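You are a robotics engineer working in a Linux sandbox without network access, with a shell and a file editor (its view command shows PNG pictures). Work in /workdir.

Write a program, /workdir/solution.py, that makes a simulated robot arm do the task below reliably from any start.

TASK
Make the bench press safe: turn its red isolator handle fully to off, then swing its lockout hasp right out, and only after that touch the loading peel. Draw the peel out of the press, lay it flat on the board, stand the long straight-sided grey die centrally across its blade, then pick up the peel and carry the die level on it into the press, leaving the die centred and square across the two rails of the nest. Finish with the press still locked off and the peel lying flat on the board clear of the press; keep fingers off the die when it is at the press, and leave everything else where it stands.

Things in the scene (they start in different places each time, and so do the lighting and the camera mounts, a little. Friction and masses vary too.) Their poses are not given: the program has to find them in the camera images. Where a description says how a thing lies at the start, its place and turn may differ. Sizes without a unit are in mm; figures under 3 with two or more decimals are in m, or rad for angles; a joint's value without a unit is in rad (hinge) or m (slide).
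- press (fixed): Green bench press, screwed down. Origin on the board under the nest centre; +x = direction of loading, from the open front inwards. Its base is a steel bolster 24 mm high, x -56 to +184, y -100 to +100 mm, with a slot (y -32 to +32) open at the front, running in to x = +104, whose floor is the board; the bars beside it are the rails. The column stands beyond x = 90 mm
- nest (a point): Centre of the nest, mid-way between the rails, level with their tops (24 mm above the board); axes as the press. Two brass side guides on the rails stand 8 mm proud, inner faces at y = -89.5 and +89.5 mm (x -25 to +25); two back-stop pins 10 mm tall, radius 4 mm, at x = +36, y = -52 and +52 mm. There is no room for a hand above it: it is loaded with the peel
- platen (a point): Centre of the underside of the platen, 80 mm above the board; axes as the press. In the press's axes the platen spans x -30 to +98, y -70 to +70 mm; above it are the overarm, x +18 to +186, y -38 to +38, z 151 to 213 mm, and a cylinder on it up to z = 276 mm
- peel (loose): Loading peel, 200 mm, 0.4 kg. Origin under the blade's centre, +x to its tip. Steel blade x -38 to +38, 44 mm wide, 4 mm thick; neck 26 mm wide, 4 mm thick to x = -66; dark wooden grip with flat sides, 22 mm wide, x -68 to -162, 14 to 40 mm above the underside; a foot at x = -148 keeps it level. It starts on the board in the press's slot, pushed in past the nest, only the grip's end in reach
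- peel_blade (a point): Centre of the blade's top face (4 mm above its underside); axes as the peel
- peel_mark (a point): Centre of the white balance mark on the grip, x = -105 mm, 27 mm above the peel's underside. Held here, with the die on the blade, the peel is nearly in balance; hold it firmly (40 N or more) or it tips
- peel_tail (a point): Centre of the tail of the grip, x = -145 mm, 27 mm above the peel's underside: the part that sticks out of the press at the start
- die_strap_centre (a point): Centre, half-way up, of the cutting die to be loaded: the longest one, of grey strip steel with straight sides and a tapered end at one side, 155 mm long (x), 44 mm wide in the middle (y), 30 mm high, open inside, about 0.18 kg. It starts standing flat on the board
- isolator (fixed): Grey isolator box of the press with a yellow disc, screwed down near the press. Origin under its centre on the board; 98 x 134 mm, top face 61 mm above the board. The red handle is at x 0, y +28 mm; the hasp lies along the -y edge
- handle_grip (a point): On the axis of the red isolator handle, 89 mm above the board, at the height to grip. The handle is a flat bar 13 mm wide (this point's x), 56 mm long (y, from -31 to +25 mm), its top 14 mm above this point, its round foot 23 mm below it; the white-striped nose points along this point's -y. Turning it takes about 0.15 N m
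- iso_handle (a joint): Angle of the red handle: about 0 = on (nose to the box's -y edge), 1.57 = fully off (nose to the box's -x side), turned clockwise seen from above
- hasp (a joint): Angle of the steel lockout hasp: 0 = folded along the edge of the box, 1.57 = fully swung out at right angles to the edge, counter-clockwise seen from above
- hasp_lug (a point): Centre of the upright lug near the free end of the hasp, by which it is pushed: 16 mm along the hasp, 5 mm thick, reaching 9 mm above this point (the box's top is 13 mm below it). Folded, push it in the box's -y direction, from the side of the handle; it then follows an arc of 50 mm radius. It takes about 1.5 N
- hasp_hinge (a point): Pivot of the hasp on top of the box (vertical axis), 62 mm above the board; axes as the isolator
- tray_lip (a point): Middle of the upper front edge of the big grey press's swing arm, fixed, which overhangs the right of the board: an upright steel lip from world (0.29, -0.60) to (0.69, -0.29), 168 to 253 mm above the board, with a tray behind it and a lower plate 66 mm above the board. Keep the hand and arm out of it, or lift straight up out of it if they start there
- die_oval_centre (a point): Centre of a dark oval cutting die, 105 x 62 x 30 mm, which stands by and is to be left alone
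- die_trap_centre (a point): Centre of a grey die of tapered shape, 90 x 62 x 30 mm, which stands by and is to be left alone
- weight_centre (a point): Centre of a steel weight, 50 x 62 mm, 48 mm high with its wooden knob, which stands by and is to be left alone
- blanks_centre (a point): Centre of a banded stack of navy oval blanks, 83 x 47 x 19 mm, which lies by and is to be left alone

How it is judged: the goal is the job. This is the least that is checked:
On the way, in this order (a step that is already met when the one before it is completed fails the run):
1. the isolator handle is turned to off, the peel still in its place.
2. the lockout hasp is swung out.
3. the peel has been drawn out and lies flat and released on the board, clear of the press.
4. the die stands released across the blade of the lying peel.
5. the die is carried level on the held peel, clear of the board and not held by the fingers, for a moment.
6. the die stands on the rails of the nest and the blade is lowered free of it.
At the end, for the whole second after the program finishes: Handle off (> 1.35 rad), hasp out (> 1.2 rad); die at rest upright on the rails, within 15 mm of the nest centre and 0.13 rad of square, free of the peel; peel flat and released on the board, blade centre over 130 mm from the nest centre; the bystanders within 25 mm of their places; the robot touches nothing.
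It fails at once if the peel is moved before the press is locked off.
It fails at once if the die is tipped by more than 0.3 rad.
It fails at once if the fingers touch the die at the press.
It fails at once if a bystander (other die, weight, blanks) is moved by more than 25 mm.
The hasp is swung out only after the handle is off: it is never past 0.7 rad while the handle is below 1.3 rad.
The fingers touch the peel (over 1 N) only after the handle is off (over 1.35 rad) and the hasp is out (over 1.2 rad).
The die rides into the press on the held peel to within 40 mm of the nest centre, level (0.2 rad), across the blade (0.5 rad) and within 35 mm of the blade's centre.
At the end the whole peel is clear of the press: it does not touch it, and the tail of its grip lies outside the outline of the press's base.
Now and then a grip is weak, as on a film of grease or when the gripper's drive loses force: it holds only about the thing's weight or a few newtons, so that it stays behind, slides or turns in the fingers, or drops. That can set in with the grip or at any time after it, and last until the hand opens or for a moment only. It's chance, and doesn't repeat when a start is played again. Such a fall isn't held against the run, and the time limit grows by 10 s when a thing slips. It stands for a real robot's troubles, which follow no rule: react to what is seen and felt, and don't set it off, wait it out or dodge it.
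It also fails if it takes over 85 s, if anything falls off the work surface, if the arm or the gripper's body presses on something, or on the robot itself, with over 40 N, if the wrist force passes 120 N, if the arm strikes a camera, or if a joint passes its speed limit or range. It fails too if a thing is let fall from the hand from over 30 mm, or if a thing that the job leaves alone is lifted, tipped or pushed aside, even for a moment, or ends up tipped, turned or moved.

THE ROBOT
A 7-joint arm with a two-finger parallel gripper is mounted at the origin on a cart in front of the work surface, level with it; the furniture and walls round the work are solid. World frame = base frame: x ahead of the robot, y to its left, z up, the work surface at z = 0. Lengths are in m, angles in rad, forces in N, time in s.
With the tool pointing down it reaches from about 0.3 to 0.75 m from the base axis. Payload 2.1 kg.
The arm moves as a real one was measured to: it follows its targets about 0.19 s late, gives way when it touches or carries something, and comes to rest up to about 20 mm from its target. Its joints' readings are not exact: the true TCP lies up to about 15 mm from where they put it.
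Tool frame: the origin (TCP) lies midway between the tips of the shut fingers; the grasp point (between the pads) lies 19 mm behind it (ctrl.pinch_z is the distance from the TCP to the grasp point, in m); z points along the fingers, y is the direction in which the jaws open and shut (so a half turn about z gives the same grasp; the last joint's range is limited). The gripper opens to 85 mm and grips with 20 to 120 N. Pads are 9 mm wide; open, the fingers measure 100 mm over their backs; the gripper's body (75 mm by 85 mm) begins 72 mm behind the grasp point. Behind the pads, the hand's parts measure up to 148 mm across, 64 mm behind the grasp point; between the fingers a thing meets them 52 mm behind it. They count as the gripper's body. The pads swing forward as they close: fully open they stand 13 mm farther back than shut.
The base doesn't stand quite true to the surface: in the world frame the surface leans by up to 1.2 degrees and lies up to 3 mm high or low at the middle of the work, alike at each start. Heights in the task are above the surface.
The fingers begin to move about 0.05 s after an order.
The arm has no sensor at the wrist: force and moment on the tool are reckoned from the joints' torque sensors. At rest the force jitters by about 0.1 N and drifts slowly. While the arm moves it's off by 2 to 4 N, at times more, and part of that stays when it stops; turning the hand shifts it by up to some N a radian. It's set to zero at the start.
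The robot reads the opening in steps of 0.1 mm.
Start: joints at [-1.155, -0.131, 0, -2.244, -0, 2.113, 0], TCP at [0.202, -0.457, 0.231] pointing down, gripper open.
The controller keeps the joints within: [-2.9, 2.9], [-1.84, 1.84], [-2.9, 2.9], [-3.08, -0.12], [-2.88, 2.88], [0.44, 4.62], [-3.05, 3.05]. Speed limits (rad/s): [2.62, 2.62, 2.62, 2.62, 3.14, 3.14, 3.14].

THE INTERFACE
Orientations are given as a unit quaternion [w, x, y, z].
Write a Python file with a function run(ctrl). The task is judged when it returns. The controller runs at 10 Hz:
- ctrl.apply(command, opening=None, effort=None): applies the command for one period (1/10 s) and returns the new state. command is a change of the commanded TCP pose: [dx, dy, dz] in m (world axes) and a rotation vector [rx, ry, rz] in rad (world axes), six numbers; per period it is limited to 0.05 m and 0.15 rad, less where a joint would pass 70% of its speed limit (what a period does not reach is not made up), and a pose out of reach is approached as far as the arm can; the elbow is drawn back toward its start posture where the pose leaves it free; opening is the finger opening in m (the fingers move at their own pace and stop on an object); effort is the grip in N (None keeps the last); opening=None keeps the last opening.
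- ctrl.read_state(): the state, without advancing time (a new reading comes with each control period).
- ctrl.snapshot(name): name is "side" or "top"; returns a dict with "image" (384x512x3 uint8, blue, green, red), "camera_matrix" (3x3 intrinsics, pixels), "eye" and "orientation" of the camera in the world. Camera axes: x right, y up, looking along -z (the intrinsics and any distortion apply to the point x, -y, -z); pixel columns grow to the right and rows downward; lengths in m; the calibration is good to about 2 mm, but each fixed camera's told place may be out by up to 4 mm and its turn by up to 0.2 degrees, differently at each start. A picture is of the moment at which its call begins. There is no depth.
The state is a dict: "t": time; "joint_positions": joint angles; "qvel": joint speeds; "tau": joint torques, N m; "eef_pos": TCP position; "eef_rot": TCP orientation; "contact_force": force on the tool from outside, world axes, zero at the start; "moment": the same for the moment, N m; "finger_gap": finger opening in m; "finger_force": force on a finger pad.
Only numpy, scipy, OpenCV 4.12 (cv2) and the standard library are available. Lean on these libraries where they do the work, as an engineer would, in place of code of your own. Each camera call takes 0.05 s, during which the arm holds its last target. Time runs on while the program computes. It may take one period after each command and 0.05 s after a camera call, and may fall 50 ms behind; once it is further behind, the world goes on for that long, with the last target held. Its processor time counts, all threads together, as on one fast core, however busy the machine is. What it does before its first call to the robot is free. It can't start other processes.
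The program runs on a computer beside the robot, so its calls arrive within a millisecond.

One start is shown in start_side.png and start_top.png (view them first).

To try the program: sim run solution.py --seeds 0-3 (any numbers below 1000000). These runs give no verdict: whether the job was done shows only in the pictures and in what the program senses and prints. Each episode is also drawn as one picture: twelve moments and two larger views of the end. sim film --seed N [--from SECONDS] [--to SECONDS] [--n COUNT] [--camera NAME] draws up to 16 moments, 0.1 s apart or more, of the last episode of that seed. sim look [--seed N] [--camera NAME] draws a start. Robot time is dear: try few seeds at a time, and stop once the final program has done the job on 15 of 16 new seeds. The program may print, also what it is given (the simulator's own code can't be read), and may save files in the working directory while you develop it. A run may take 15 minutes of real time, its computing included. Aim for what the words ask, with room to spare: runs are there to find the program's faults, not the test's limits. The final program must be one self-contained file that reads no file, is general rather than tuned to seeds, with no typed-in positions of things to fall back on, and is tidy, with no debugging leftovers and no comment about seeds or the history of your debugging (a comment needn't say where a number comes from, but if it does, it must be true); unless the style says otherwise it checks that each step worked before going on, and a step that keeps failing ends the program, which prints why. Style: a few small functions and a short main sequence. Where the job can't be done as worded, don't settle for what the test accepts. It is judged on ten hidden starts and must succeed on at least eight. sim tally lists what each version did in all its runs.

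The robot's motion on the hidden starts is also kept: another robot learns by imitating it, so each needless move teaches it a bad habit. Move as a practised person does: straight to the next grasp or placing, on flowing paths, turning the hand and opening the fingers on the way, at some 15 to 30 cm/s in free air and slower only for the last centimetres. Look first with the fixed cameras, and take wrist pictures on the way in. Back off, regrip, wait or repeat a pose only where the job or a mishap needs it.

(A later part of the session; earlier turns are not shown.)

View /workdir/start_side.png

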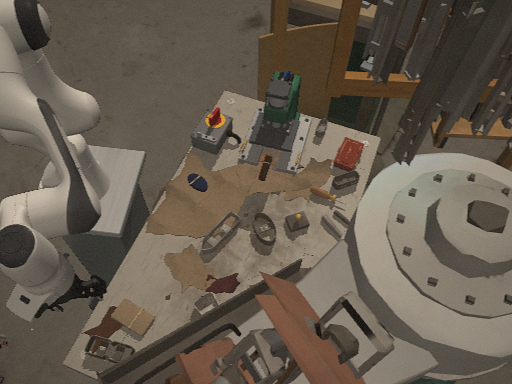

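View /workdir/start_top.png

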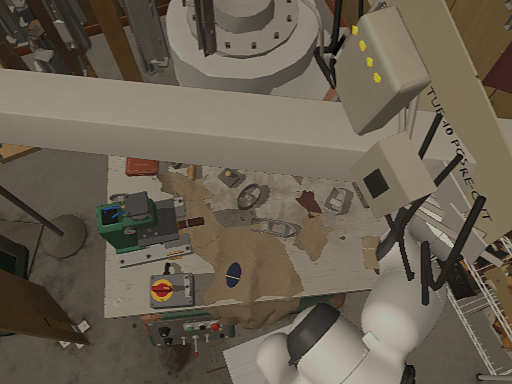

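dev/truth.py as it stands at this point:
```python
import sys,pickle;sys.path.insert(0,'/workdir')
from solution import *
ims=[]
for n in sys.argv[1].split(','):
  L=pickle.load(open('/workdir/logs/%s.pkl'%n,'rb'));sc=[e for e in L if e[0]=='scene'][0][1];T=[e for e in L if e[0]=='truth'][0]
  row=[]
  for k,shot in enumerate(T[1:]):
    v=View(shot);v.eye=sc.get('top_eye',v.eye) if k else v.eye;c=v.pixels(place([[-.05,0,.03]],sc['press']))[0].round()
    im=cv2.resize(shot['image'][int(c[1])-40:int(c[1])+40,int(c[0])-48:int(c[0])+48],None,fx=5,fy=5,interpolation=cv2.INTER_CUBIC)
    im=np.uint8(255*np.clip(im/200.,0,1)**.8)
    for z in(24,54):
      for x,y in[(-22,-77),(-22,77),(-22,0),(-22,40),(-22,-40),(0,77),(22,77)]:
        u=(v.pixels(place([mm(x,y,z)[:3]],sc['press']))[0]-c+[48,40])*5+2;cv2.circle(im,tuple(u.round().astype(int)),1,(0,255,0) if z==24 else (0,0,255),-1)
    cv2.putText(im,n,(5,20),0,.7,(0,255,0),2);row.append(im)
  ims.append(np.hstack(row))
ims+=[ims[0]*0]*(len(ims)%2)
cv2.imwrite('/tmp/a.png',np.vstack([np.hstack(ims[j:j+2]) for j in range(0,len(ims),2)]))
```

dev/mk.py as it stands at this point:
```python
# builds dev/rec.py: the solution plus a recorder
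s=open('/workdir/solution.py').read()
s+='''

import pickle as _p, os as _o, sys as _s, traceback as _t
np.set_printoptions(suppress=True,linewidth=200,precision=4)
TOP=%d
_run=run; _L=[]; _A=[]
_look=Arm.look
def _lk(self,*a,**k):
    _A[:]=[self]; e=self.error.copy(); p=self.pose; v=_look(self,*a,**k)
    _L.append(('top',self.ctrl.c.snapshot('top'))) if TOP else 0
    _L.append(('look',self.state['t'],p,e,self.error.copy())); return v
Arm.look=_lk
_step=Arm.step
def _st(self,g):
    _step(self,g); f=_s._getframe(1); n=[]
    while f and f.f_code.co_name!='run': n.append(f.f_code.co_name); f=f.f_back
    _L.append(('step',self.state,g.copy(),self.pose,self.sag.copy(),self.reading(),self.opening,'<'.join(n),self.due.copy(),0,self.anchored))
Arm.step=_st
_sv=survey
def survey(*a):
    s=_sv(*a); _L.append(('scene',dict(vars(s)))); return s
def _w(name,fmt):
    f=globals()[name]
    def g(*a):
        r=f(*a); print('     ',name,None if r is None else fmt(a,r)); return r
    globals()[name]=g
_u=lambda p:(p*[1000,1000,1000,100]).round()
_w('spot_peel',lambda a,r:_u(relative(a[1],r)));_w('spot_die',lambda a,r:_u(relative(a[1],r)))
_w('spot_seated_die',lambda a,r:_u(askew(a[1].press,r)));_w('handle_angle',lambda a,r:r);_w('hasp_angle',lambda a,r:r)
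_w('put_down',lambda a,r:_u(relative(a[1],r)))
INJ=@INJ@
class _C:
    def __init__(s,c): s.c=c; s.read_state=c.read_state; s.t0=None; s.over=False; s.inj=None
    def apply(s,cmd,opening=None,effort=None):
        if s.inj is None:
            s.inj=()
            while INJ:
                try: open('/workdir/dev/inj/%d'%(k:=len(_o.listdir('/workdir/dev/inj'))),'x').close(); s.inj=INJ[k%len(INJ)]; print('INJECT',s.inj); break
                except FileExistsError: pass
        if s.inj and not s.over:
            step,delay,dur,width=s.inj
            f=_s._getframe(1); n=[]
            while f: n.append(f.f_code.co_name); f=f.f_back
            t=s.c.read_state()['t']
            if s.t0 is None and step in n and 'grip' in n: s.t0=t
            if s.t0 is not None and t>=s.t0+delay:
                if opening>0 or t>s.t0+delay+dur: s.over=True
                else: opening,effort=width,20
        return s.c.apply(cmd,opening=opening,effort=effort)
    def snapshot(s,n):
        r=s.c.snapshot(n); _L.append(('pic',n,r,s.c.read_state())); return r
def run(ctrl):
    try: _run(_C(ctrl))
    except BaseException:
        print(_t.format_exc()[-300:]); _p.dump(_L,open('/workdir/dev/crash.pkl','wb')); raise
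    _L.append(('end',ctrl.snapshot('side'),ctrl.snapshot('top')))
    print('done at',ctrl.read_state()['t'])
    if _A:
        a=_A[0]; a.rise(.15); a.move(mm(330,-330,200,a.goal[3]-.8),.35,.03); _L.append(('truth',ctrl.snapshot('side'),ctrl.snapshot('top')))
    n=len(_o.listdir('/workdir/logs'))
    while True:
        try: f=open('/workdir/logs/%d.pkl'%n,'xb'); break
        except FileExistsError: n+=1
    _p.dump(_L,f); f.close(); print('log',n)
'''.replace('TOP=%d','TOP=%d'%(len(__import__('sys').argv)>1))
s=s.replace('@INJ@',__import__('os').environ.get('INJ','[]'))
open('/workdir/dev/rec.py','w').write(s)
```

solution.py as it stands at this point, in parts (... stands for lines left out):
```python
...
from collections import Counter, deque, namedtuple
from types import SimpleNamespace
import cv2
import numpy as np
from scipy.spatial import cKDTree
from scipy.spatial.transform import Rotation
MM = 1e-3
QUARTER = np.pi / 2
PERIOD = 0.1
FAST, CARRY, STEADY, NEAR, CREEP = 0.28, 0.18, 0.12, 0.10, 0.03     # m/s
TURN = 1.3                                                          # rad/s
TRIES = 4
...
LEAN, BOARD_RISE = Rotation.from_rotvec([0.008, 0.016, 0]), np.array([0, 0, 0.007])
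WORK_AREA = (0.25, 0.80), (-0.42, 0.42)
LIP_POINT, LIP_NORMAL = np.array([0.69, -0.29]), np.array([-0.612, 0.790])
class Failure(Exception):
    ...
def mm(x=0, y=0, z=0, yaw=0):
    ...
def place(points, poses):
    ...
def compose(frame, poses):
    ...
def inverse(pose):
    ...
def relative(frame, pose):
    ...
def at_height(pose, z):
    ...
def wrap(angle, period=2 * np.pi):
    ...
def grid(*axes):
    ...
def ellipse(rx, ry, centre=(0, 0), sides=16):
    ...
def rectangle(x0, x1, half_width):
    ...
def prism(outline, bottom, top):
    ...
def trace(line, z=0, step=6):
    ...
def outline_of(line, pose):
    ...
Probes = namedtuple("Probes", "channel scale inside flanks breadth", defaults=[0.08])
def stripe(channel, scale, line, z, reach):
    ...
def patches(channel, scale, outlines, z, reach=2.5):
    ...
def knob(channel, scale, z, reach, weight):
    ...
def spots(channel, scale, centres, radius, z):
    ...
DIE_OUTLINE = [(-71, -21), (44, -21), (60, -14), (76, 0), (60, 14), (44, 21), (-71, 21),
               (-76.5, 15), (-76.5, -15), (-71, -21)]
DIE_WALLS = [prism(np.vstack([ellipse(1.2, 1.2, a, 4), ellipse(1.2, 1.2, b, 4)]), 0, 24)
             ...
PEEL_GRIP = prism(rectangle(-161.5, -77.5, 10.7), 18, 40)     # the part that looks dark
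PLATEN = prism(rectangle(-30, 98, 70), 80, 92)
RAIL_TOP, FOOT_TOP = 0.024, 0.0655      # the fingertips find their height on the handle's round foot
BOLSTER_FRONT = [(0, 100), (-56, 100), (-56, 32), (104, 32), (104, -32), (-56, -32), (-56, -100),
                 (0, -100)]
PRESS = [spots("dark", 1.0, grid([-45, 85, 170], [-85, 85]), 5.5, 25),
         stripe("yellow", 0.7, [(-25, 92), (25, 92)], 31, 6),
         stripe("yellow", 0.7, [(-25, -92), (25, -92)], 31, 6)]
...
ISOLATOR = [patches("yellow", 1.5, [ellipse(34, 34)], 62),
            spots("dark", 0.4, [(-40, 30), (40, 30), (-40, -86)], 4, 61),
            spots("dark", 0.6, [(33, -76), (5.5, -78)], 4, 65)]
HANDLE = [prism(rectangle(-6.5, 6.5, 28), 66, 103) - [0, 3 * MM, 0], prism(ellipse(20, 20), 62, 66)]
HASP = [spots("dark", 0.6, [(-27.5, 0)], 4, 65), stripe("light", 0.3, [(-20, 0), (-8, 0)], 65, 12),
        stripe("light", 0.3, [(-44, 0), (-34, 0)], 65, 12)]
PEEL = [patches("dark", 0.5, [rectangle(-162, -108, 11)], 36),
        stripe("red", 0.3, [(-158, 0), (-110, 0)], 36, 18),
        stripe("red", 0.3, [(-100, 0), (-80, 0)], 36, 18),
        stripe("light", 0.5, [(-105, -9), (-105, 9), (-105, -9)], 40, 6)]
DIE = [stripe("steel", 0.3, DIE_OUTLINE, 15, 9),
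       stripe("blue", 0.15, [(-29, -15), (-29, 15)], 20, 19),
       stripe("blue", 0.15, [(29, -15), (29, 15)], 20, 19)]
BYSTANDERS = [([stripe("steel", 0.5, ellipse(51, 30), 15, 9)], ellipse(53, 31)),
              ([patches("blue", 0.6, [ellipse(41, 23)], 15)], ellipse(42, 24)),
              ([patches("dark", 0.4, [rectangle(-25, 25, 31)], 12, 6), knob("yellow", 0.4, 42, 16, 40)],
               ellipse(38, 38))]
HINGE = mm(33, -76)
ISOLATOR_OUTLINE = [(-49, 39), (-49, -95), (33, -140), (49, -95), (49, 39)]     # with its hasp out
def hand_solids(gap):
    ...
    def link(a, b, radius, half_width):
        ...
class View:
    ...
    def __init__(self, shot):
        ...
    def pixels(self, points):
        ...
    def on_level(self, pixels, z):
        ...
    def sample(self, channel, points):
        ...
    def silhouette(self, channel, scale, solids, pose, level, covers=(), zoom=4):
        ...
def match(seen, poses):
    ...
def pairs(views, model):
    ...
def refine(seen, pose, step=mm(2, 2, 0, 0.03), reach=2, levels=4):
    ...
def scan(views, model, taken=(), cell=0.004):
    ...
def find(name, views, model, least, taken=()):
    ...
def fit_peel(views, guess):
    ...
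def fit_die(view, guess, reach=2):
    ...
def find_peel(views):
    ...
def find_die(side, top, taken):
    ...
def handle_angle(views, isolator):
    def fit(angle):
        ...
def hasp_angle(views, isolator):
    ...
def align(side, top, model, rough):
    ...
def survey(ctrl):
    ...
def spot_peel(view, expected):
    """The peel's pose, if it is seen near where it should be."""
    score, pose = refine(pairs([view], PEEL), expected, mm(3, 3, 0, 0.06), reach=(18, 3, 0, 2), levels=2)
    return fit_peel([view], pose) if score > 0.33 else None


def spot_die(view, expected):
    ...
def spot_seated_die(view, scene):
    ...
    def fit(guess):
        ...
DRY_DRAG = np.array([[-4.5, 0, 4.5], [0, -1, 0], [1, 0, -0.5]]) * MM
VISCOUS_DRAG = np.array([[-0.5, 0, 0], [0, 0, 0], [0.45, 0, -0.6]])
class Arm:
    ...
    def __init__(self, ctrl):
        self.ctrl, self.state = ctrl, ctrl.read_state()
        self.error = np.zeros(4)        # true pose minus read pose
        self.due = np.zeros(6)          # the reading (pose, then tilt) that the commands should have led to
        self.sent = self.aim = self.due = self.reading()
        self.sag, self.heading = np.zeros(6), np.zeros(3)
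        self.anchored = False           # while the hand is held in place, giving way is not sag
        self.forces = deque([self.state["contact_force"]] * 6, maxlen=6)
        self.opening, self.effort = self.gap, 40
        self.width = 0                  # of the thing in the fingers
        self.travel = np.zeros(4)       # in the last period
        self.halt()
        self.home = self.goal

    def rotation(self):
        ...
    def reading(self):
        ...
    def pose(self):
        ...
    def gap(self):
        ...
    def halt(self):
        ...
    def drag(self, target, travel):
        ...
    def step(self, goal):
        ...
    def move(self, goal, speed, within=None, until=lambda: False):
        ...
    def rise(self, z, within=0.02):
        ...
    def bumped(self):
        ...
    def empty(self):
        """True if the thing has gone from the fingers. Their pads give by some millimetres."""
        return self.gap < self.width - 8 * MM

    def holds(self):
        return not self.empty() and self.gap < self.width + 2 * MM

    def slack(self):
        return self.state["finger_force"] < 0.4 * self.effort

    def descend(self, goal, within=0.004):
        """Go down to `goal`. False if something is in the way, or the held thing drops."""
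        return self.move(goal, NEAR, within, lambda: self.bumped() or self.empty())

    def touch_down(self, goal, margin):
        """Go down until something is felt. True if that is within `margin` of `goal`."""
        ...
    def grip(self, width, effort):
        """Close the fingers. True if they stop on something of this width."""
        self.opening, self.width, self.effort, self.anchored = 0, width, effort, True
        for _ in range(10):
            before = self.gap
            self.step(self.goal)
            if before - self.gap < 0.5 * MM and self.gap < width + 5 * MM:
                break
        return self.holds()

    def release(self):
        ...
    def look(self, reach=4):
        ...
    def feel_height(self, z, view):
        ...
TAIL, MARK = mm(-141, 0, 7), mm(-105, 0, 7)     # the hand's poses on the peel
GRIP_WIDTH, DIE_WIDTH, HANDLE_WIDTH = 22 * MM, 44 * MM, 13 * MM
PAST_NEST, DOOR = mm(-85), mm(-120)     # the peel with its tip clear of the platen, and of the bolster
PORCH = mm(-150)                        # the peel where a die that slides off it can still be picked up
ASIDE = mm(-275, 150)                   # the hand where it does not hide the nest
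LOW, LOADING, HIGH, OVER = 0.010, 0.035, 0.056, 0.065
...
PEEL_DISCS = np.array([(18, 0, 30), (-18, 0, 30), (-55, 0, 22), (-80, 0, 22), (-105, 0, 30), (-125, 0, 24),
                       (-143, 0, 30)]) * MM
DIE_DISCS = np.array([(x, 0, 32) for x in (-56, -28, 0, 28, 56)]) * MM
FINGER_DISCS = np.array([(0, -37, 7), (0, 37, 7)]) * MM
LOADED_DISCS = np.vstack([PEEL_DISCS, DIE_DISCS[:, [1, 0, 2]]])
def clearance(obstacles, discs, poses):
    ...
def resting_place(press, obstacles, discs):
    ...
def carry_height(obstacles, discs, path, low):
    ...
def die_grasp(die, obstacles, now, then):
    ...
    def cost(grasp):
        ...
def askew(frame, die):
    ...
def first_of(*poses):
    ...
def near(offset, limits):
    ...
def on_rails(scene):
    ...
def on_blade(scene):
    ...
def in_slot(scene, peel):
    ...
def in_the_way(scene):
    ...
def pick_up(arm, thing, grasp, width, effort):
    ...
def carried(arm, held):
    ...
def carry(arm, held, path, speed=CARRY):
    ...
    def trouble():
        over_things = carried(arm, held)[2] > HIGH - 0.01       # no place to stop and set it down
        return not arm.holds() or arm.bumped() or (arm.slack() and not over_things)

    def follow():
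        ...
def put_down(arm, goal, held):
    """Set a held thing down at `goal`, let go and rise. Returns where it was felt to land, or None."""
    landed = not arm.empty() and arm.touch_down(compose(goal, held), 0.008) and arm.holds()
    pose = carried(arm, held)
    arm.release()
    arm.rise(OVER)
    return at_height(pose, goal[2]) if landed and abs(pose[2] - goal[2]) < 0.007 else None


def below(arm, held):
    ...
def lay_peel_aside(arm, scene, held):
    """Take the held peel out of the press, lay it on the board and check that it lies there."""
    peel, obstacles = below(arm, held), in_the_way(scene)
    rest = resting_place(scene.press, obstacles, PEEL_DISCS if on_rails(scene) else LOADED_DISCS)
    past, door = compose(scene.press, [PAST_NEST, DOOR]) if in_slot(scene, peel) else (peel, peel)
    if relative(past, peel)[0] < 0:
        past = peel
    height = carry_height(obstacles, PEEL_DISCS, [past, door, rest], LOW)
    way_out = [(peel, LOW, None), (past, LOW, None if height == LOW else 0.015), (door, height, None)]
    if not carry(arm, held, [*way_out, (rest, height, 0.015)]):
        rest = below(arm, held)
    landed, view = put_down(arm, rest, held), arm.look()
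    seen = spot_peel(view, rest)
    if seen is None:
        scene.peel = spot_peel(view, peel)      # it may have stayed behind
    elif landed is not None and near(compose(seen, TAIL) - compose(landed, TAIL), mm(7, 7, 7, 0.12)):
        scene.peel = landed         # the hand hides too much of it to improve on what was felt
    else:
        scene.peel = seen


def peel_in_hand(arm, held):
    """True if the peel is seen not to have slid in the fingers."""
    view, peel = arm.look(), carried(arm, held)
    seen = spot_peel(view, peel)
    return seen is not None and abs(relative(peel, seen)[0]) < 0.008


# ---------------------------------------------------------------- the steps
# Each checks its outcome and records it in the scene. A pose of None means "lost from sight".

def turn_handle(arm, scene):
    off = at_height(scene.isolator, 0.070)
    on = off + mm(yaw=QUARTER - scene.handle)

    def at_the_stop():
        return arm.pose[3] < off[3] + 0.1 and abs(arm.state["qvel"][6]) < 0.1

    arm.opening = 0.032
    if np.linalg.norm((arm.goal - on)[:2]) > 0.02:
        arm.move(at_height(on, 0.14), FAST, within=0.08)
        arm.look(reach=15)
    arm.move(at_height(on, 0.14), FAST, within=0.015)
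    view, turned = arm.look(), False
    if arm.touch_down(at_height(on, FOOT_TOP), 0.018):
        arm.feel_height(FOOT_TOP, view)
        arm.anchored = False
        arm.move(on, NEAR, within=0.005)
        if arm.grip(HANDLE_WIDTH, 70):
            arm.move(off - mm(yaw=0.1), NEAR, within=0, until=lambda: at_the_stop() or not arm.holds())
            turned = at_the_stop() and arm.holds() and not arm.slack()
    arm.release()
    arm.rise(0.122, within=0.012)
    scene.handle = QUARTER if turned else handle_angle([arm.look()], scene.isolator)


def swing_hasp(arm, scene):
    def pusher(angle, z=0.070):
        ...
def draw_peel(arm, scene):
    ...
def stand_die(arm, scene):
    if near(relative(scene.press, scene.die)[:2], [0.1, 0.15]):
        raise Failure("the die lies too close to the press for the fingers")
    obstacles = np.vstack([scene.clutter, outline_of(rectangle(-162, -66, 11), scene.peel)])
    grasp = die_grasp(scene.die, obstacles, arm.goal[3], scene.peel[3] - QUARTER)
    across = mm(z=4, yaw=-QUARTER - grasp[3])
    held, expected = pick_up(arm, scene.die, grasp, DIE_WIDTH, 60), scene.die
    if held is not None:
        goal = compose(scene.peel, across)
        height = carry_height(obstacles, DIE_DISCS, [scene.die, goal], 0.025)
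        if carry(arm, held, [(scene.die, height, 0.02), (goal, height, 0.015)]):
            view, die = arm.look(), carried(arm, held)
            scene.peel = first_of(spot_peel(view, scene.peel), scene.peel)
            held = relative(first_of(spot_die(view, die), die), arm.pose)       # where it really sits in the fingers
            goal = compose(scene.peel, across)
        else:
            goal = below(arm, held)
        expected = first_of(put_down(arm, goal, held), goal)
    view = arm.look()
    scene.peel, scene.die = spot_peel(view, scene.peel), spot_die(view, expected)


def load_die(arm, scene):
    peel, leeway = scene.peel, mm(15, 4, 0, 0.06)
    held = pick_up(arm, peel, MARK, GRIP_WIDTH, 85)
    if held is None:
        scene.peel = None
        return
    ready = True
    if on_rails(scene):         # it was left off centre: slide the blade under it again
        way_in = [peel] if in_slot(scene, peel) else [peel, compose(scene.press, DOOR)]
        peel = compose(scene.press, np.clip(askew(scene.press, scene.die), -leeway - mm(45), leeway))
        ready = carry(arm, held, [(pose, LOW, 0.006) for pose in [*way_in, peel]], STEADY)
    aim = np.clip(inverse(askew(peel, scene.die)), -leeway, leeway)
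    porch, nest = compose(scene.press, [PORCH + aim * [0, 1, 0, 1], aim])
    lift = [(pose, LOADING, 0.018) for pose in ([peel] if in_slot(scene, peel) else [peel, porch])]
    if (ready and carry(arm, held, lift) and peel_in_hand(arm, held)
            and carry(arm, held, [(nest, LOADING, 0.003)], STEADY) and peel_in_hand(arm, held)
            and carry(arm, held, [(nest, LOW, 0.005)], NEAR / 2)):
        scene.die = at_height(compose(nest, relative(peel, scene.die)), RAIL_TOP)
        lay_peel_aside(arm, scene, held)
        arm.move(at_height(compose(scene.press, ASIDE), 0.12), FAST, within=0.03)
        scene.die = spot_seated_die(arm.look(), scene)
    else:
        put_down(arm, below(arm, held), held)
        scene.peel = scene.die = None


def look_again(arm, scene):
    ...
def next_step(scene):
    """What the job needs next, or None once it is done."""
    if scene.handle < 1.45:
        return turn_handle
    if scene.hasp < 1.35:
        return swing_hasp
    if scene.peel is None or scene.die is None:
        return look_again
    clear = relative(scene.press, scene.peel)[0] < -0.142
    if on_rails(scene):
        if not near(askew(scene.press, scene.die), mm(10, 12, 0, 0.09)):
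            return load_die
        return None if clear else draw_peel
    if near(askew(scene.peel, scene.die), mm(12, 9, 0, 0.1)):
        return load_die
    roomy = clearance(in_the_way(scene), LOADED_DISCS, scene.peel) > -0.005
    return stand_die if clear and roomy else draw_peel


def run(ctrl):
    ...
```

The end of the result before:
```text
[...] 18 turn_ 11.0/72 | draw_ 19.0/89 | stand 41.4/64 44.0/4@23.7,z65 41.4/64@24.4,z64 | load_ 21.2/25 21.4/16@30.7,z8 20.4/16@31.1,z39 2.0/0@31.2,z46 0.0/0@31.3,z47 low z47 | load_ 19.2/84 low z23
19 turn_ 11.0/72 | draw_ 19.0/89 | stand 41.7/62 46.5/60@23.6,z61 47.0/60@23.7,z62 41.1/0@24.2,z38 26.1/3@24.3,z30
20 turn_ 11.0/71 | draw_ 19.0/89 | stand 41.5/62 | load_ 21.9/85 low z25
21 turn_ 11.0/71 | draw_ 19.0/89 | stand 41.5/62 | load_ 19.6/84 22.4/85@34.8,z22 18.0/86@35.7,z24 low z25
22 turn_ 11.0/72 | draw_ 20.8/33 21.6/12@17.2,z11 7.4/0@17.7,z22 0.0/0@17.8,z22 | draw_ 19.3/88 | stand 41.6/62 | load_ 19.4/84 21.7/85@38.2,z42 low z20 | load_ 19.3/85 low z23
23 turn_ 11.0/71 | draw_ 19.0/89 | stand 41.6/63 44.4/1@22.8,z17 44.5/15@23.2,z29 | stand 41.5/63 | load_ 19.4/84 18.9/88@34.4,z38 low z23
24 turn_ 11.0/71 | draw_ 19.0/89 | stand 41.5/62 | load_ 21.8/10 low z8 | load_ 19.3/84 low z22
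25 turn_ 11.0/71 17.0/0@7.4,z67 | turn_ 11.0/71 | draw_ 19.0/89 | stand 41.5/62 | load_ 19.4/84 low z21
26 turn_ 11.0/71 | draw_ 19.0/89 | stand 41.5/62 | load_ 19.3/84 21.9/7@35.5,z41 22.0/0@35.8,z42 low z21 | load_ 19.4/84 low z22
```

```bash
cd /workdir && python3 - <<'EOF'
import pickle,os,sys,itertools,numpy as np
sys.path[:0]=['/workdir','/workdir/dev']
D={}
for n in range(4,27):
  L=[e for e in pickle.load(open('logs/%d.pkl'%n,'rb')) if e[0]=='step'];ref=None
  for e in L:
    if 'grip<' in e[7]: ref=e[1]['finger_gap'];key=(n,e[7].split('<')[-1][:5],round(e[1]['t']))
    elif ref and e[6]==0 and ('carry' in e[7] or 'turn_handle' in e[7]): D[key]=max(D.get(key,0),abs(e[1]['finger_gap']-ref)*1000)
    elif e[6]>0: ref=None
for k in('turn_','draw_','stand','load_'): print(k,sorted(round(v,1) for q,v in D.items() if q[1]==k))
s=open('solution.py').read()
def rep(a,b):
    global s
    assert s.count(a)==1,(s.count(a),a)
    s=s.replace(a,b)
def between(a,b,new):
    global s
    i=s.index(a);j=s.index(b,i);s=s[:i]+new+s[j:]
between('    def slack(self)','    def descend','''    def slipped(self):
        """A sound grip keeps its gap; when it weakens or the thing shifts, the pads spring back or settle."""
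        return abs(self.gap - self.gripped) > 0.35 * MM

''')
rep('''        self.width = 0                  # of the thing in the fingers
''','''        self.width = self.gripped = 0   # of the thing in the fingers, and their gap when they closed on it
''')
rep('''                break
        return self.holds()
''','''                break
        self.gripped = self.gap
        return self.holds()
''')
rep("(arm.slack() and not over_things)","(arm.slipped() and not over_things)")
rep("arm.holds() and not arm.slack()","not arm.slipped()")
rep("self.error = np.zeros(4)        # true pose minus read pose","self.error = mm(yaw=-0.02)      # true pose minus read pose; the yaw's part is the same at each start")
between('        expected = first_of(put_down','def load_die','''        expected = first_of(put_down(arm, goal, held), goal)
    view = arm.look()
    scene.die = spot_die(view, expected)
    if scene.die is not None and on_blade(scene):
        scene.peel = spot_peel(view, scene.peel)


''')
rep("carry(arm, held, [(nest, LOW, 0.005)], NEAR / 2)","carry(arm, held, [(nest, LOW / 2, 0.007)], NEAR / 2)")
rep('''        put_down(arm, below(arm, held), held)
        scene.peel = scene.die = None
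''','''        abandon_load(arm, scene, held, nest)
''')
rep('''# ---------------------------------------------------------------- the steps
''','''def abandon_load(arm, scene, held, nest):
    """Set the loaded peel down after a slip, but not so that the die tips on the front edge of the rails."""
    goal = below(arm, held)
    if relative(scene.press, goal)[0] > PAST_NEST[0] and not arm.empty():
        over_rails = relative(scene.press, carried(arm, held))[0] > -0.056 - DIE_WIDTH / 2
        goal = nest if over_rails else compose(scene.press, PAST_NEST)
        arm.move(at_height(compose(goal, held), arm.goal[2]), NEAR, 0.008, lambda: arm.bumped() or arm.empty())
    put_down(arm, below(arm, held), held)
    scene.peel = scene.die = None


# ---------------------------------------------------------------- the steps
''')
open('solution.py','w').write(s)
EOF
rm -f dev/inj/*; INJ="[('load_die',2.2,0.1,0.0220),('load_die',2.5,0.3,0.0219),('load_die',2.35,99,0.0218),('load_die',1.1,0.1,0.0220)]" python3 dev/mk.py && sim run dev/rec.py --seeds 106,1,10,18
```

```text
turn_ [0, 0, 0, 0, 0, 0, 0, 0, 0, 0, 0, 0, 0, 0, 0, 0, 0, 0, 0, 0, 0, 0, 0, 5.9]
draw_ [0, 0, 0, 0, 0, 0, 0, 0, 0, 0, 0, 0, 0, 0, 0, 0, 0, 0, 0, 0, 0, 0.1, 2.3, 3.0, 11.6]
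stand [0, 0, 0, 0, 0, 0, 0, 0, 0, 0, 0, 0, 0, 0, 0, 0, 0, 0, 0, 0, 0.1, 2.7, 2.8, 4.8]
load_ [0, 0, 0, 0, 0, 0, 0, 0, 0, 0, 0, 0, 0, 0, 0, 0, 0, 0, 0, 0.1, 0.1, 0.1, 0.1, 0.5, 1.0, 2.4, 2.5, 2.6, 2.9, 19.4]
seed 106: ran (51.03 s, 1.78 s of it while the program computed)
  peaks (forces smoothed over 0.04 s; joint_speed as a share of its limit): {'wrist_N': 11.33, 'joint_speed': 0.46}
  printed:
          handle_angle 0.0
          hasp_angle 0.14
      1.0 s  turn_handle
    INJECT ('load_die', 2.2, 0.1, 0.022)
      9.3 s  swing_hasp
          hasp_angle 1.56
     14.5 s  draw_peel
          put_down [5. 1. 0. 1.]
          spot_peel [-4.  2.  0. -1.]
     19.6 s  stand_die
          spot_peel [14.  0.  0.  0.]
          spot_die [-1. -2.  0. -2.]
          put_down [-4.  1.  0. -0.]
          spot_die [1. 0. 0. 1.]
          spot_peel [ 0. -1.  0. -1.]
     27.3 s  load_die
          spot_peel [-0.  2.  0. -1.]
          put_down None
     33.5 s  look_again
          spot_seated_die None
     36.4 s  load_die
          spot_peel [1. 4. 0. 1.]
          spot_peel [-1.  5.  0.  2.]
          put_down [4. 2. 0. 1.]
          spot_peel [ 6.  2.  0. -1.]
          spot_seated_die [-3.  6.  0. -3.]
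    done: the press is locked off, the die is in the nest and the peel lies clear
    done at 48.0333
    log 27
seed 1: ran (58.9 s, 2.15 s of it while the program computed)
  peaks (forces smoothed over 0.04 s; joint_speed as a share of its limit): {'wrist_N': 13.58, 'joint_speed': 0.47}
  printed:
          handle_angle 0.0
          hasp_angle 0.1
      1.2 s  turn_handle
    INJECT ('load_die', 1.1, 0.1, 0.022)
      9.5 s  swing_hasp
          hasp_angle 1.52
     14.6 s  draw_peel
          put_down [ 0. -2.  0. -0.]
          spot_peel [ 4. -2.  0. -4.]
     21.6 s  stand_die
          spot_peel [ 2. -1.  0. -5.]
          spot_die [-4. -3.  0. -1.]
          put_down [-2.  1.  0.  0.]
          spot_die [ 2.  2.  0. -2.]
          spot_peel [ 1. -0.  0.  0.]
     29.6 s  load_die
          put_down None
     34.6 s  look_again
          spot_seated_die None
     37.2 s  stand_die
          spot_peel [-0. -0.  0. -0.]
          spot_die [-2.  1.  0.  1.]
          put_down [ 2. -1.  0.  0.]
          spot_die [ 0. -1.  0. -2.]
          spot_peel [ 0. -1.  0. -1.]
     44.7 s  load_die
          spot_peel [2. 4. 0. 1.]
          spot_peel [-1.  1.  0. -1.]
          put_down [ 2. -3.  0.  0.]
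          spot_peel [ 4. -5.  0. -5.]
          spot_seated_die [-4.  1.  0. -1.]
    done: the press is locked off, the die is in the nest and the peel lies clear
    done at 55.9
    log 28
seed 10: ran (78.28 s, 3.08 s of it while the program computed)
  peaks (forces smoothed over 0.04 s; joint_speed as a share of its limit): {'wrist_N': 11.73, 'joint_speed': 0.46}
  printed:
          handle_angle 0.04
          hasp_angle 0.04
      1.1 s  turn_handle
    INJECT ('load_die', 2.35, 99, 0.0218)
      9.4 s  swing_hasp
          hasp_angle 1.56
     14.7 s  draw_peel
          put_down [ 1. -2.  0. -0.]
          spot_peel None
          spot_peel None
     21.8 s  look_again
          spot_seated_die None
     24.4 s  stand_die
          spot_peel [-1. -3.  0. -0.]
          spot_die [-2. -3.  0. -1.]
          put_down [-4. -1.  0. -0.]
          spot_die [-1.  1.  0.  0.]
          spot_peel [-0.  0.  0.  0.]
     33.3 s  load_die
          spot_peel [1. 5. 0. 1.]
          put_down [ 1. -3.  0. -0.]
     41.3 s  look_again
          spot_seated_die None
     44.2 s  draw_peel
          put_down [ 1. -1.  0. -0.]
          spot_peel [-1.  2.  0. -1.]
     52.8 s  look_again
          spot_seated_die None
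     55.3 s  stand_die
          spot_peel [-0. -3.  0. -1.]
          spot_die [-1. -2.  0.  2.]
          put_down [1. 1. 0. 0.]
          spot_die [-1.  0.  0. -3.]
          spot_peel [ 0. -0.  0. -1.]
     62.8 s  load_die
          spot_peel [ 0.  3.  0. -1.]
          spot_peel [-0.  1.  0. -1.]
          put_down [1. 0. 0. 0.]
          spot_peel [ 3. -0.  0. -2.]
          spot_seated_die [-6. -4.  0.  0.]
    done: the press is locked off, the die is in the nest and the peel lies clear
    done at 75.175
    log 30
seed 18: ran (56.33 s, 1.68 s of it while the program computed)
  peaks (forces smoothed over 0.04 s; joint_speed as a share of its limit): {'wrist_N': 11.62, 'joint_speed': 0.45}
  printed:
          handle_angle 0.04
          hasp_angle 0.04
      1.2 s  turn_handle
    INJECT ('load_die', 2.5, 0.3, 0.0219)
      9.7 s  swing_hasp
          hasp_angle 1.54
     14.7 s  draw_peel
          put_down [-0. -3.  0.  0.]
          spot_peel [ 4. -2.  0. -1.]
     21.5 s  stand_die
          spot_peel [2. 3. 0. 1.]
          spot_die [ 0. -5.  0. -2.]
          put_down [-0.  1.  0. -0.]
          spot_die [-1.  1.  0.  2.]
          spot_peel [0. 1. 0. 1.]
     28.9 s  load_die
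          spot_peel [ 1.  1.  0. -1.]
          put_down None
     36.0 s  look_again
          spot_seated_die [-26.   6.   0.  -9.]
     39.1 s  load_die
          spot_peel [-2.  8.  0.  4.]
          spot_peel [-2.  1.  0. -1.]
          put_down [ 2. -2.  0.  0.]
          spot_peel [ 3. -2.  0. -2.]
          spot_seated_die [-0. -2.  0. -0.]
    done: the press is locked off, the die is in the nest and the peel lies clear
    done at 53.125
    log 29
seed 1 drawn, picture: /workdir/pics/film_74_1.png
seed 10 drawn, picture: /workdir/pics/film_74_10.png
seed 18 drawn, picture: /workdir/pics/film_74_18.png
seed 106 drawn, picture: /workdir/pics/film_74_106.png
4 run
```

```bash
cd /workdir && cat > dev/t22.py <<'EOF'
import sys,pickle,os;sys.path.insert(0,'/workdir')
from solution import *
def sp(v,ex):
    s,p=refine(pairs([v],PEEL),ex,mm(3,3,0,.06),reach=(18,3,0,2),levels=2);r=relative(ex,fit_peel([v],p))
    return '%.2f %3.0f %3.0f'%(s,r[0]*1000,r[1]*1000)
for n in range(8,len(os.listdir('/workdir/logs'))):
  L=pickle.load(open('/workdir/logs/%s.pkl'%n,'rb'));sc=[e for e in L if e[0]=='scene'][0][1];o={'hand':[],'hover':[],'aside':[]};land=None
  for e in L:
    if e[0]=='pic' and e[1]=='side': shot=e[2];st=e[3]
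    if e[0]=='step':
        last=e
        if 'touch_down<put_down' in e[7] and 'lay_peel' in e[7]: land=at_height(compose(e[3],inverse(MARK if 'load_die' in e[7] else TAIL)),0)
    if e[0]=='look':
        v=View(shot);hand=e[2]+e[4]-e[3]
        if 'load_die' in last[7] and .015<st['finger_gap']<.0205: o['hand'].append(sp(v,compose(hand,inverse(MARK))))
        if 'stand_die' in last[7] and st['finger_force']>30: o['hover'].append(sp(v,land))
        if last[7]=='move<load_die': o['aside'].append(sp(v,land))
  print(n,o)
EOF
OMP_NUM_THREADS=1 python3 dev/t22.py; python3 dev/truth.py 27,28,29,30
```

View /tmp/a.png

```text
8 {'hand': ['0.67   1  -3', '0.75  -1   1'], 'hover': ['0.73   3   2'], 'aside': ['0.74   3   2']}
9 {'hand': ['0.75   3   1', '0.75   3   1', '0.78   1   1'], 'hover': ['0.71   2   1'], 'aside': ['0.78   5  -1']}
10 {'hand': ['0.73   1   1', '0.73   2   4', '0.74   0   1'], 'hover': ['0.76   3   3'], 'aside': ['0.78   6   0']}
11 {'hand': ['0.73   2   4', '0.78   0   1', '0.77  -5  -1', '0.77   2   4', '0.75   2   3'], 'hover': ['0.71   4  -0'], 'aside': ['0.71   3   1', '0.72   8   2']}
12 {'hand': ['0.53  -1   1', '0.56  -2  -1'], 'hover': ['0.48  -2   2'], 'aside': ['0.56   2  -1']}
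13 {'hand': ['0.78  -2   3', '0.82  -3   1'], 'hover': ['0.75   1   1'], 'aside': ['0.77  -1  -2']}
14 {'hand': ['0.72  -0   3', '0.70  -2   1'], 'hover': ['0.81   2  -0'], 'aside': ['0.81   1   2']}
15 {'hand': ['0.77   0   9', '0.84   1   0'], 'hover': ['0.73   1   0'], 'aside': ['0.76   6   1']}
16 {'hand': ['0.81  -0   1', '0.80  -2  -1'], 'hover': ['0.80   3   5'], 'aside': ['0.79   3  -2']}
17 {'hand': [], 'hover': ['0.69   2  -1'], 'aside': []}
18 {'hand': ['0.68  -1   5', '0.76  -1   1'], 'hover': ['0.80   1   2'], 'aside': ['0.82   3   1']}
19 {'hand': [], 'hover': [], 'aside': []}
20 {'hand': [], 'hover': ['0.68   1   1'], 'aside': []}
21 {'hand': ['0.68   1  -0', '0.69  -0  -1'], 'hover': ['0.65   1  -1'], 'aside': ['0.66   2   5']}
22 {'hand': ['0.79  -2  -7', '0.77   0  -0', '0.78   0   1'], 'hover': ['0.70  16   5'], 'aside': ['0.78   2   3', '0.78   4   2']}
23 {'hand': ['0.67  -2   0', '0.73  -5   1'], 'hover': ['0.70   5  -0'], 'aside': ['0.74   2   3']}
24 {'hand': ['0.78   1  -3', '0.82   0  -5'], 'hover': ['0.69   2   1'], 'aside': ['0.81   4  -2']}
25 {'hand': ['0.68   0   2', '0.69  -1   0'], 'hover': ['0.65   1  -2'], 'aside': ['0.65   1  -0']}
26 {'hand': ['0.71  -1  -1', '0.73   0  -1', '0.65  -0   2'], 'hover': ['0.68   1   1'], 'aside': ['0.70   1   0']}
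27 {'hand': ['0.68  -0   1', '0.72   1   4', '0.74  -0   3'], 'hover': ['0.70   4   0'], 'aside': ['0.72   5   0']}
28 {'hand': ['0.76   0   4', '0.76  -2   2'], 'hover': ['0.83   2  -1', '0.81  -2  -1'], 'aside': ['0.78   2  -2']}
29 {'hand': ['0.73   0   0', '0.78  -1   6', '0.79  -2   1'], 'hover': ['0.69   1  -1'], 'aside': ['0.71   3   1']}
30 {'hand': ['0.40   1   5', '0.43  -0   3', '0.57  -1  -0'], 'hover': ['0.46  -1  -2', '0.47 -36  -3'], 'aside': ['0.46   1  -2']}
```

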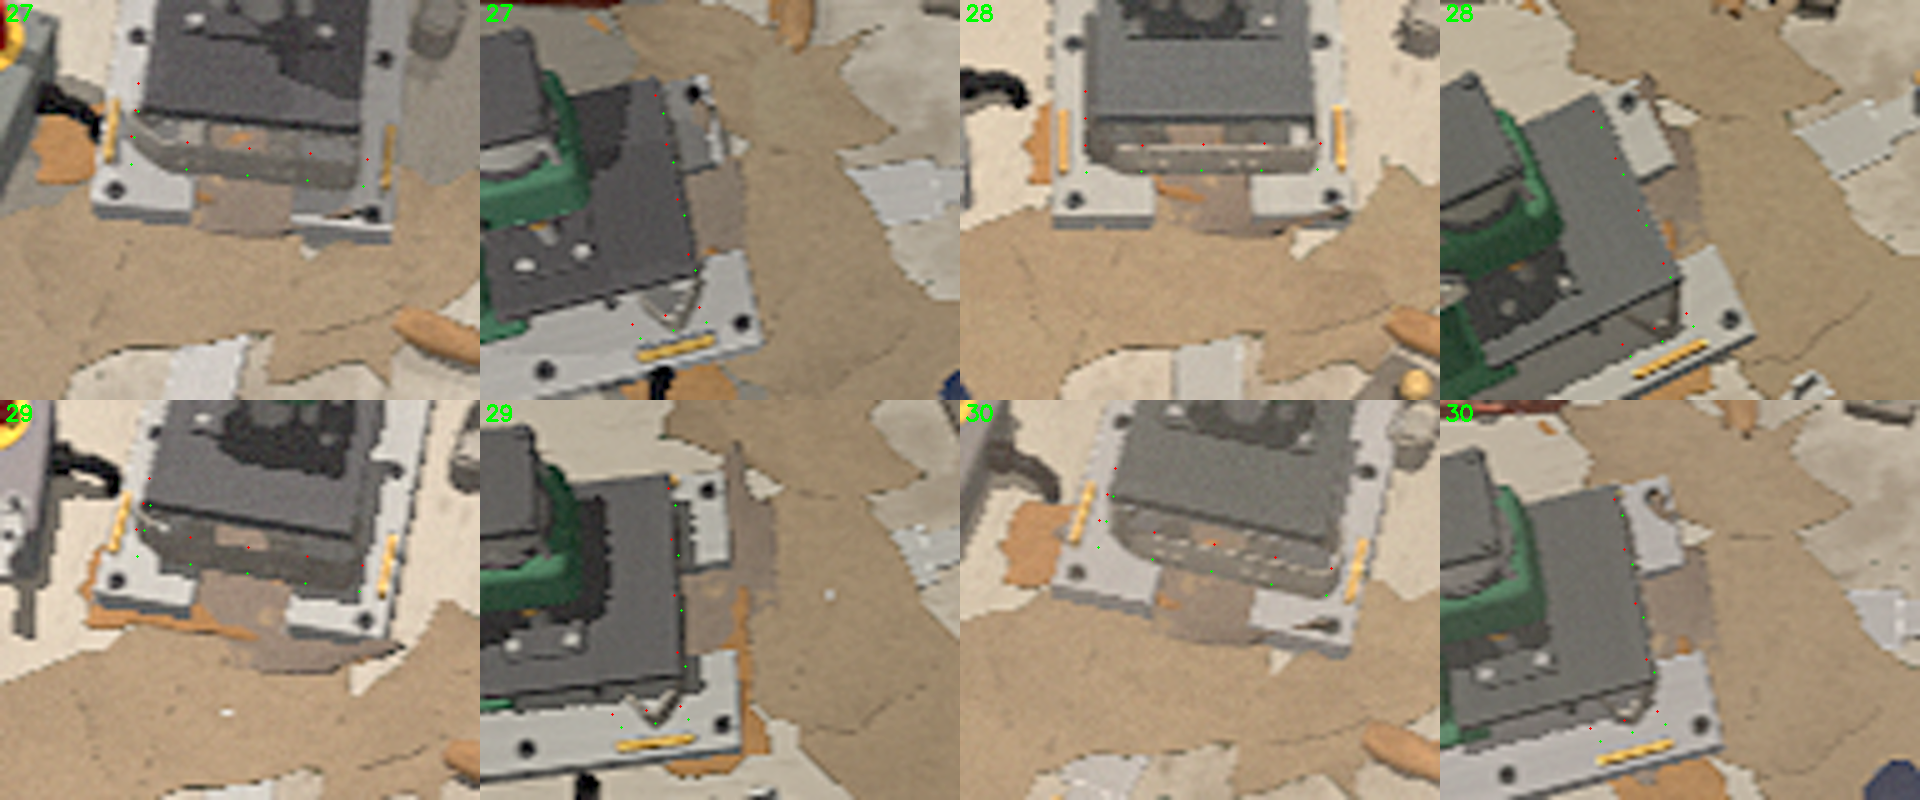

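```bash
cd /workdir && python3 - <<'EOF'
s=open('solution.py').read()
def rep(a,b):
    global s
    assert s.count(a)==1,(s.count(a),a)
    s=s.replace(a,b)
def between(a,b,new):
    global s
    i=s.index(a);j=s.index(b,i);s=s[:i]+new+s[j:]
between('    if not carry(arm, held, [*way_out','def peel_in_hand','''    if carry(arm, held, [*way_out, (rest, height, 0.015)]):
        scene.peel = put_down(arm, rest, held)
    else:
        put_down(arm, below(arm, held), held)
        scene.peel = None


''')
rep('''"""Take the held peel out of the press, lay it on the board and check that it lies there."""''','''"""Take the held peel out of the press and lay it on the board."""''')
rep('''        scene.die = spot_seated_die(arm.look(), scene)
''','''        view = arm.look()
        scene.die = spot_seated_die(view, scene)
        scene.peel = None if scene.peel is None else spot_peel(view, scene.peel)
''')
rep("if score > 0.33 else None","if score > 0.28 else None")
rep('''    """Set a held thing down at `goal`, let go and rise. Returns where it was felt to land, or None."""
    landed = not arm.empty() and arm.touch_down(compose(goal, held), 0.008) and arm.holds()
''','''    """Set a held thing down at `goal`, let go and rise. Returns where it was felt to land, or None."""
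    landed = not arm.empty() and arm.touch_down(compose(goal, held), 0.008) and arm.holds()
''')
open('solution.py','w').write(s)
EOF
cat > dev/t23.py <<'EOF'
import sys,pickle,os,itertools;sys.path.insert(0,'/workdir')
from solution import *
for n in range(int(sys.argv[1]),len(os.listdir('/workdir/logs'))):
  L=[e for e in pickle.load(open('/workdir/logs/%s.pkl'%n,'rb')) if e[0]=='step'];o=[]
  for k,g in itertools.groupby(L,key=lambda e:'touch_down<put_down' in e[7]):
    g=list(g)
    if k:
        c=[e for e in g if 'descend' not in e[7]]
        if c: o.append('%s n%d z%.0f dF%.1f'%(g[0][7].split('<')[-1][:4],len(c),c[-1][3][2]*1000,c[-1][1]['contact_force'][2]-np.median([e[1]['contact_force'][2] for e in L[L.index(c[0])-6:L.index(c[0])]]) if 0 else 0))
  print(n,o)
EOF
python3 - <<'EOF'
import sys,pickle,os,itertools;sys.path[:0]=['/workdir','/workdir/dev']
from solution import *
for n in range(8,len(os.listdir('/workdir/logs'))):
  L=[e for e in pickle.load(open('/workdir/logs/%s.pkl'%n,'rb')) if e[0]=='step'];o=[]
  for k,g in itertools.groupby(range(len(L)),key=lambda i:L[i][7].startswith('move<touch_down<put_down')):
    g=list(g)
    if k:
        F=lambda i:L[i][1]['contact_force'][2]
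        o.append('%s n%d z%.0f dF%.1f'%(L[g[0]][7].split('<')[-1][:4],len(g),L[g[-1]][3][2]*1000,F(g[-1])-np.median([F(i) for i in range(g[0]-6,g[0])])))
  print(n,o)
EOF
rm dev/t23.py
```

```text
8 ['draw n8 z11 dF32.6', 'stan n8 z11 dF11.8', 'load n10 z7 dF5.1']
9 ['draw n14 z10 dF5.8', 'stan n10 z14 dF5.8', 'load n10 z8 dF5.1', 'load n14 z9 dF5.7']
10 ['draw n11 z11 dF5.3', 'stan n11 z13 dF5.4', 'load n12 z8 dF5.6', 'load n10 z10 dF5.2']
11 ['draw n8 z11 dF15.6', 'stan n11 z13 dF5.2', 'load n10 z7 dF5.6', 'load n5 z19 dF6.1', 'load n8 z10 dF6.8']
12 ['draw n9 z13 dF5.4', 'stan n8 z10 dF9.0', 'load n9 z9 dF5.8']
13 ['draw n10 z10 dF5.9', 'stan n13 z11 dF5.1', 'load n10 z8 dF5.3']
14 ['draw n8 z11 dF15.7', 'stan n8 z10 dF12.0', 'load n10 z7 dF5.1']
15 ['draw n16 z9 dF5.7', 'stan n8 z10 dF22.5', 'load n9 z8 dF5.1']
16 ['draw n5 z23 dF6.9', 'stan n13 z10 dF6.2', 'load n7 z9 dF30.3']
17 ['draw n11 z10 dF5.5', 'stan n12 z12 dF5.4', 'load n5 z13 dF5.4', 'draw n10 z10 dF5.2']
18 ['draw n8 z11 dF14.7', 'stan n10 z15 dF5.5', 'load n10 z10 dF5.3']
19 ['draw n8 z10 dF25.9', 'stan n8 z2 dF-3.0']
20 ['draw n13 z11 dF5.1', 'stan n10 z12 dF5.5']
21 ['draw n10 z11 dF5.2', 'stan n10 z11 dF6.3', 'load n3 z23 dF5.4']
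22 ['draw n9 z4 dF1.7', 'draw n9 z7 dF5.1', 'stan n11 z12 dF5.5', 'load n9 z11 dF6.2', 'load n10 z9 dF5.5']
23 ['draw n8 z11 dF15.9', 'stan n7 z14 dF15.3', 'load n7 z12 dF6.6']
24 ['draw n9 z11 dF6.1', 'stan n8 z14 dF5.0', 'load n7 z9 dF8.8']
25 ['draw n9 z11 dF5.0', 'stan n10 z11 dF5.0', 'load n8 z7 dF8.6']
26 ['draw n14 z11 dF5.2', 'stan n8 z12 dF5.5', 'load n4 z21 dF6.3', 'load n13 z7 dF5.9']
27 ['draw n8 z11 dF16.9', 'stan n11 z11 dF5.5', 'load n8 z10 dF9.0']
28 ['draw n11 z11 dF5.4', 'stan n14 z10 dF5.8', 'stan n6 z16 dF11.6', 'load n7 z8 dF8.2']
29 ['draw n10 z11 dF5.0', 'stan n8 z11 dF8.4', 'load n8 z10 dF6.1']
30 ['draw n13 z10 dF5.4', 'stan n11 z11 dF5.8', 'load n10 z10 dF5.7', 'draw n9 z7 dF8.3', 'stan n7 z12 dF7.2', 'load n8 z8 dF18.5']
```

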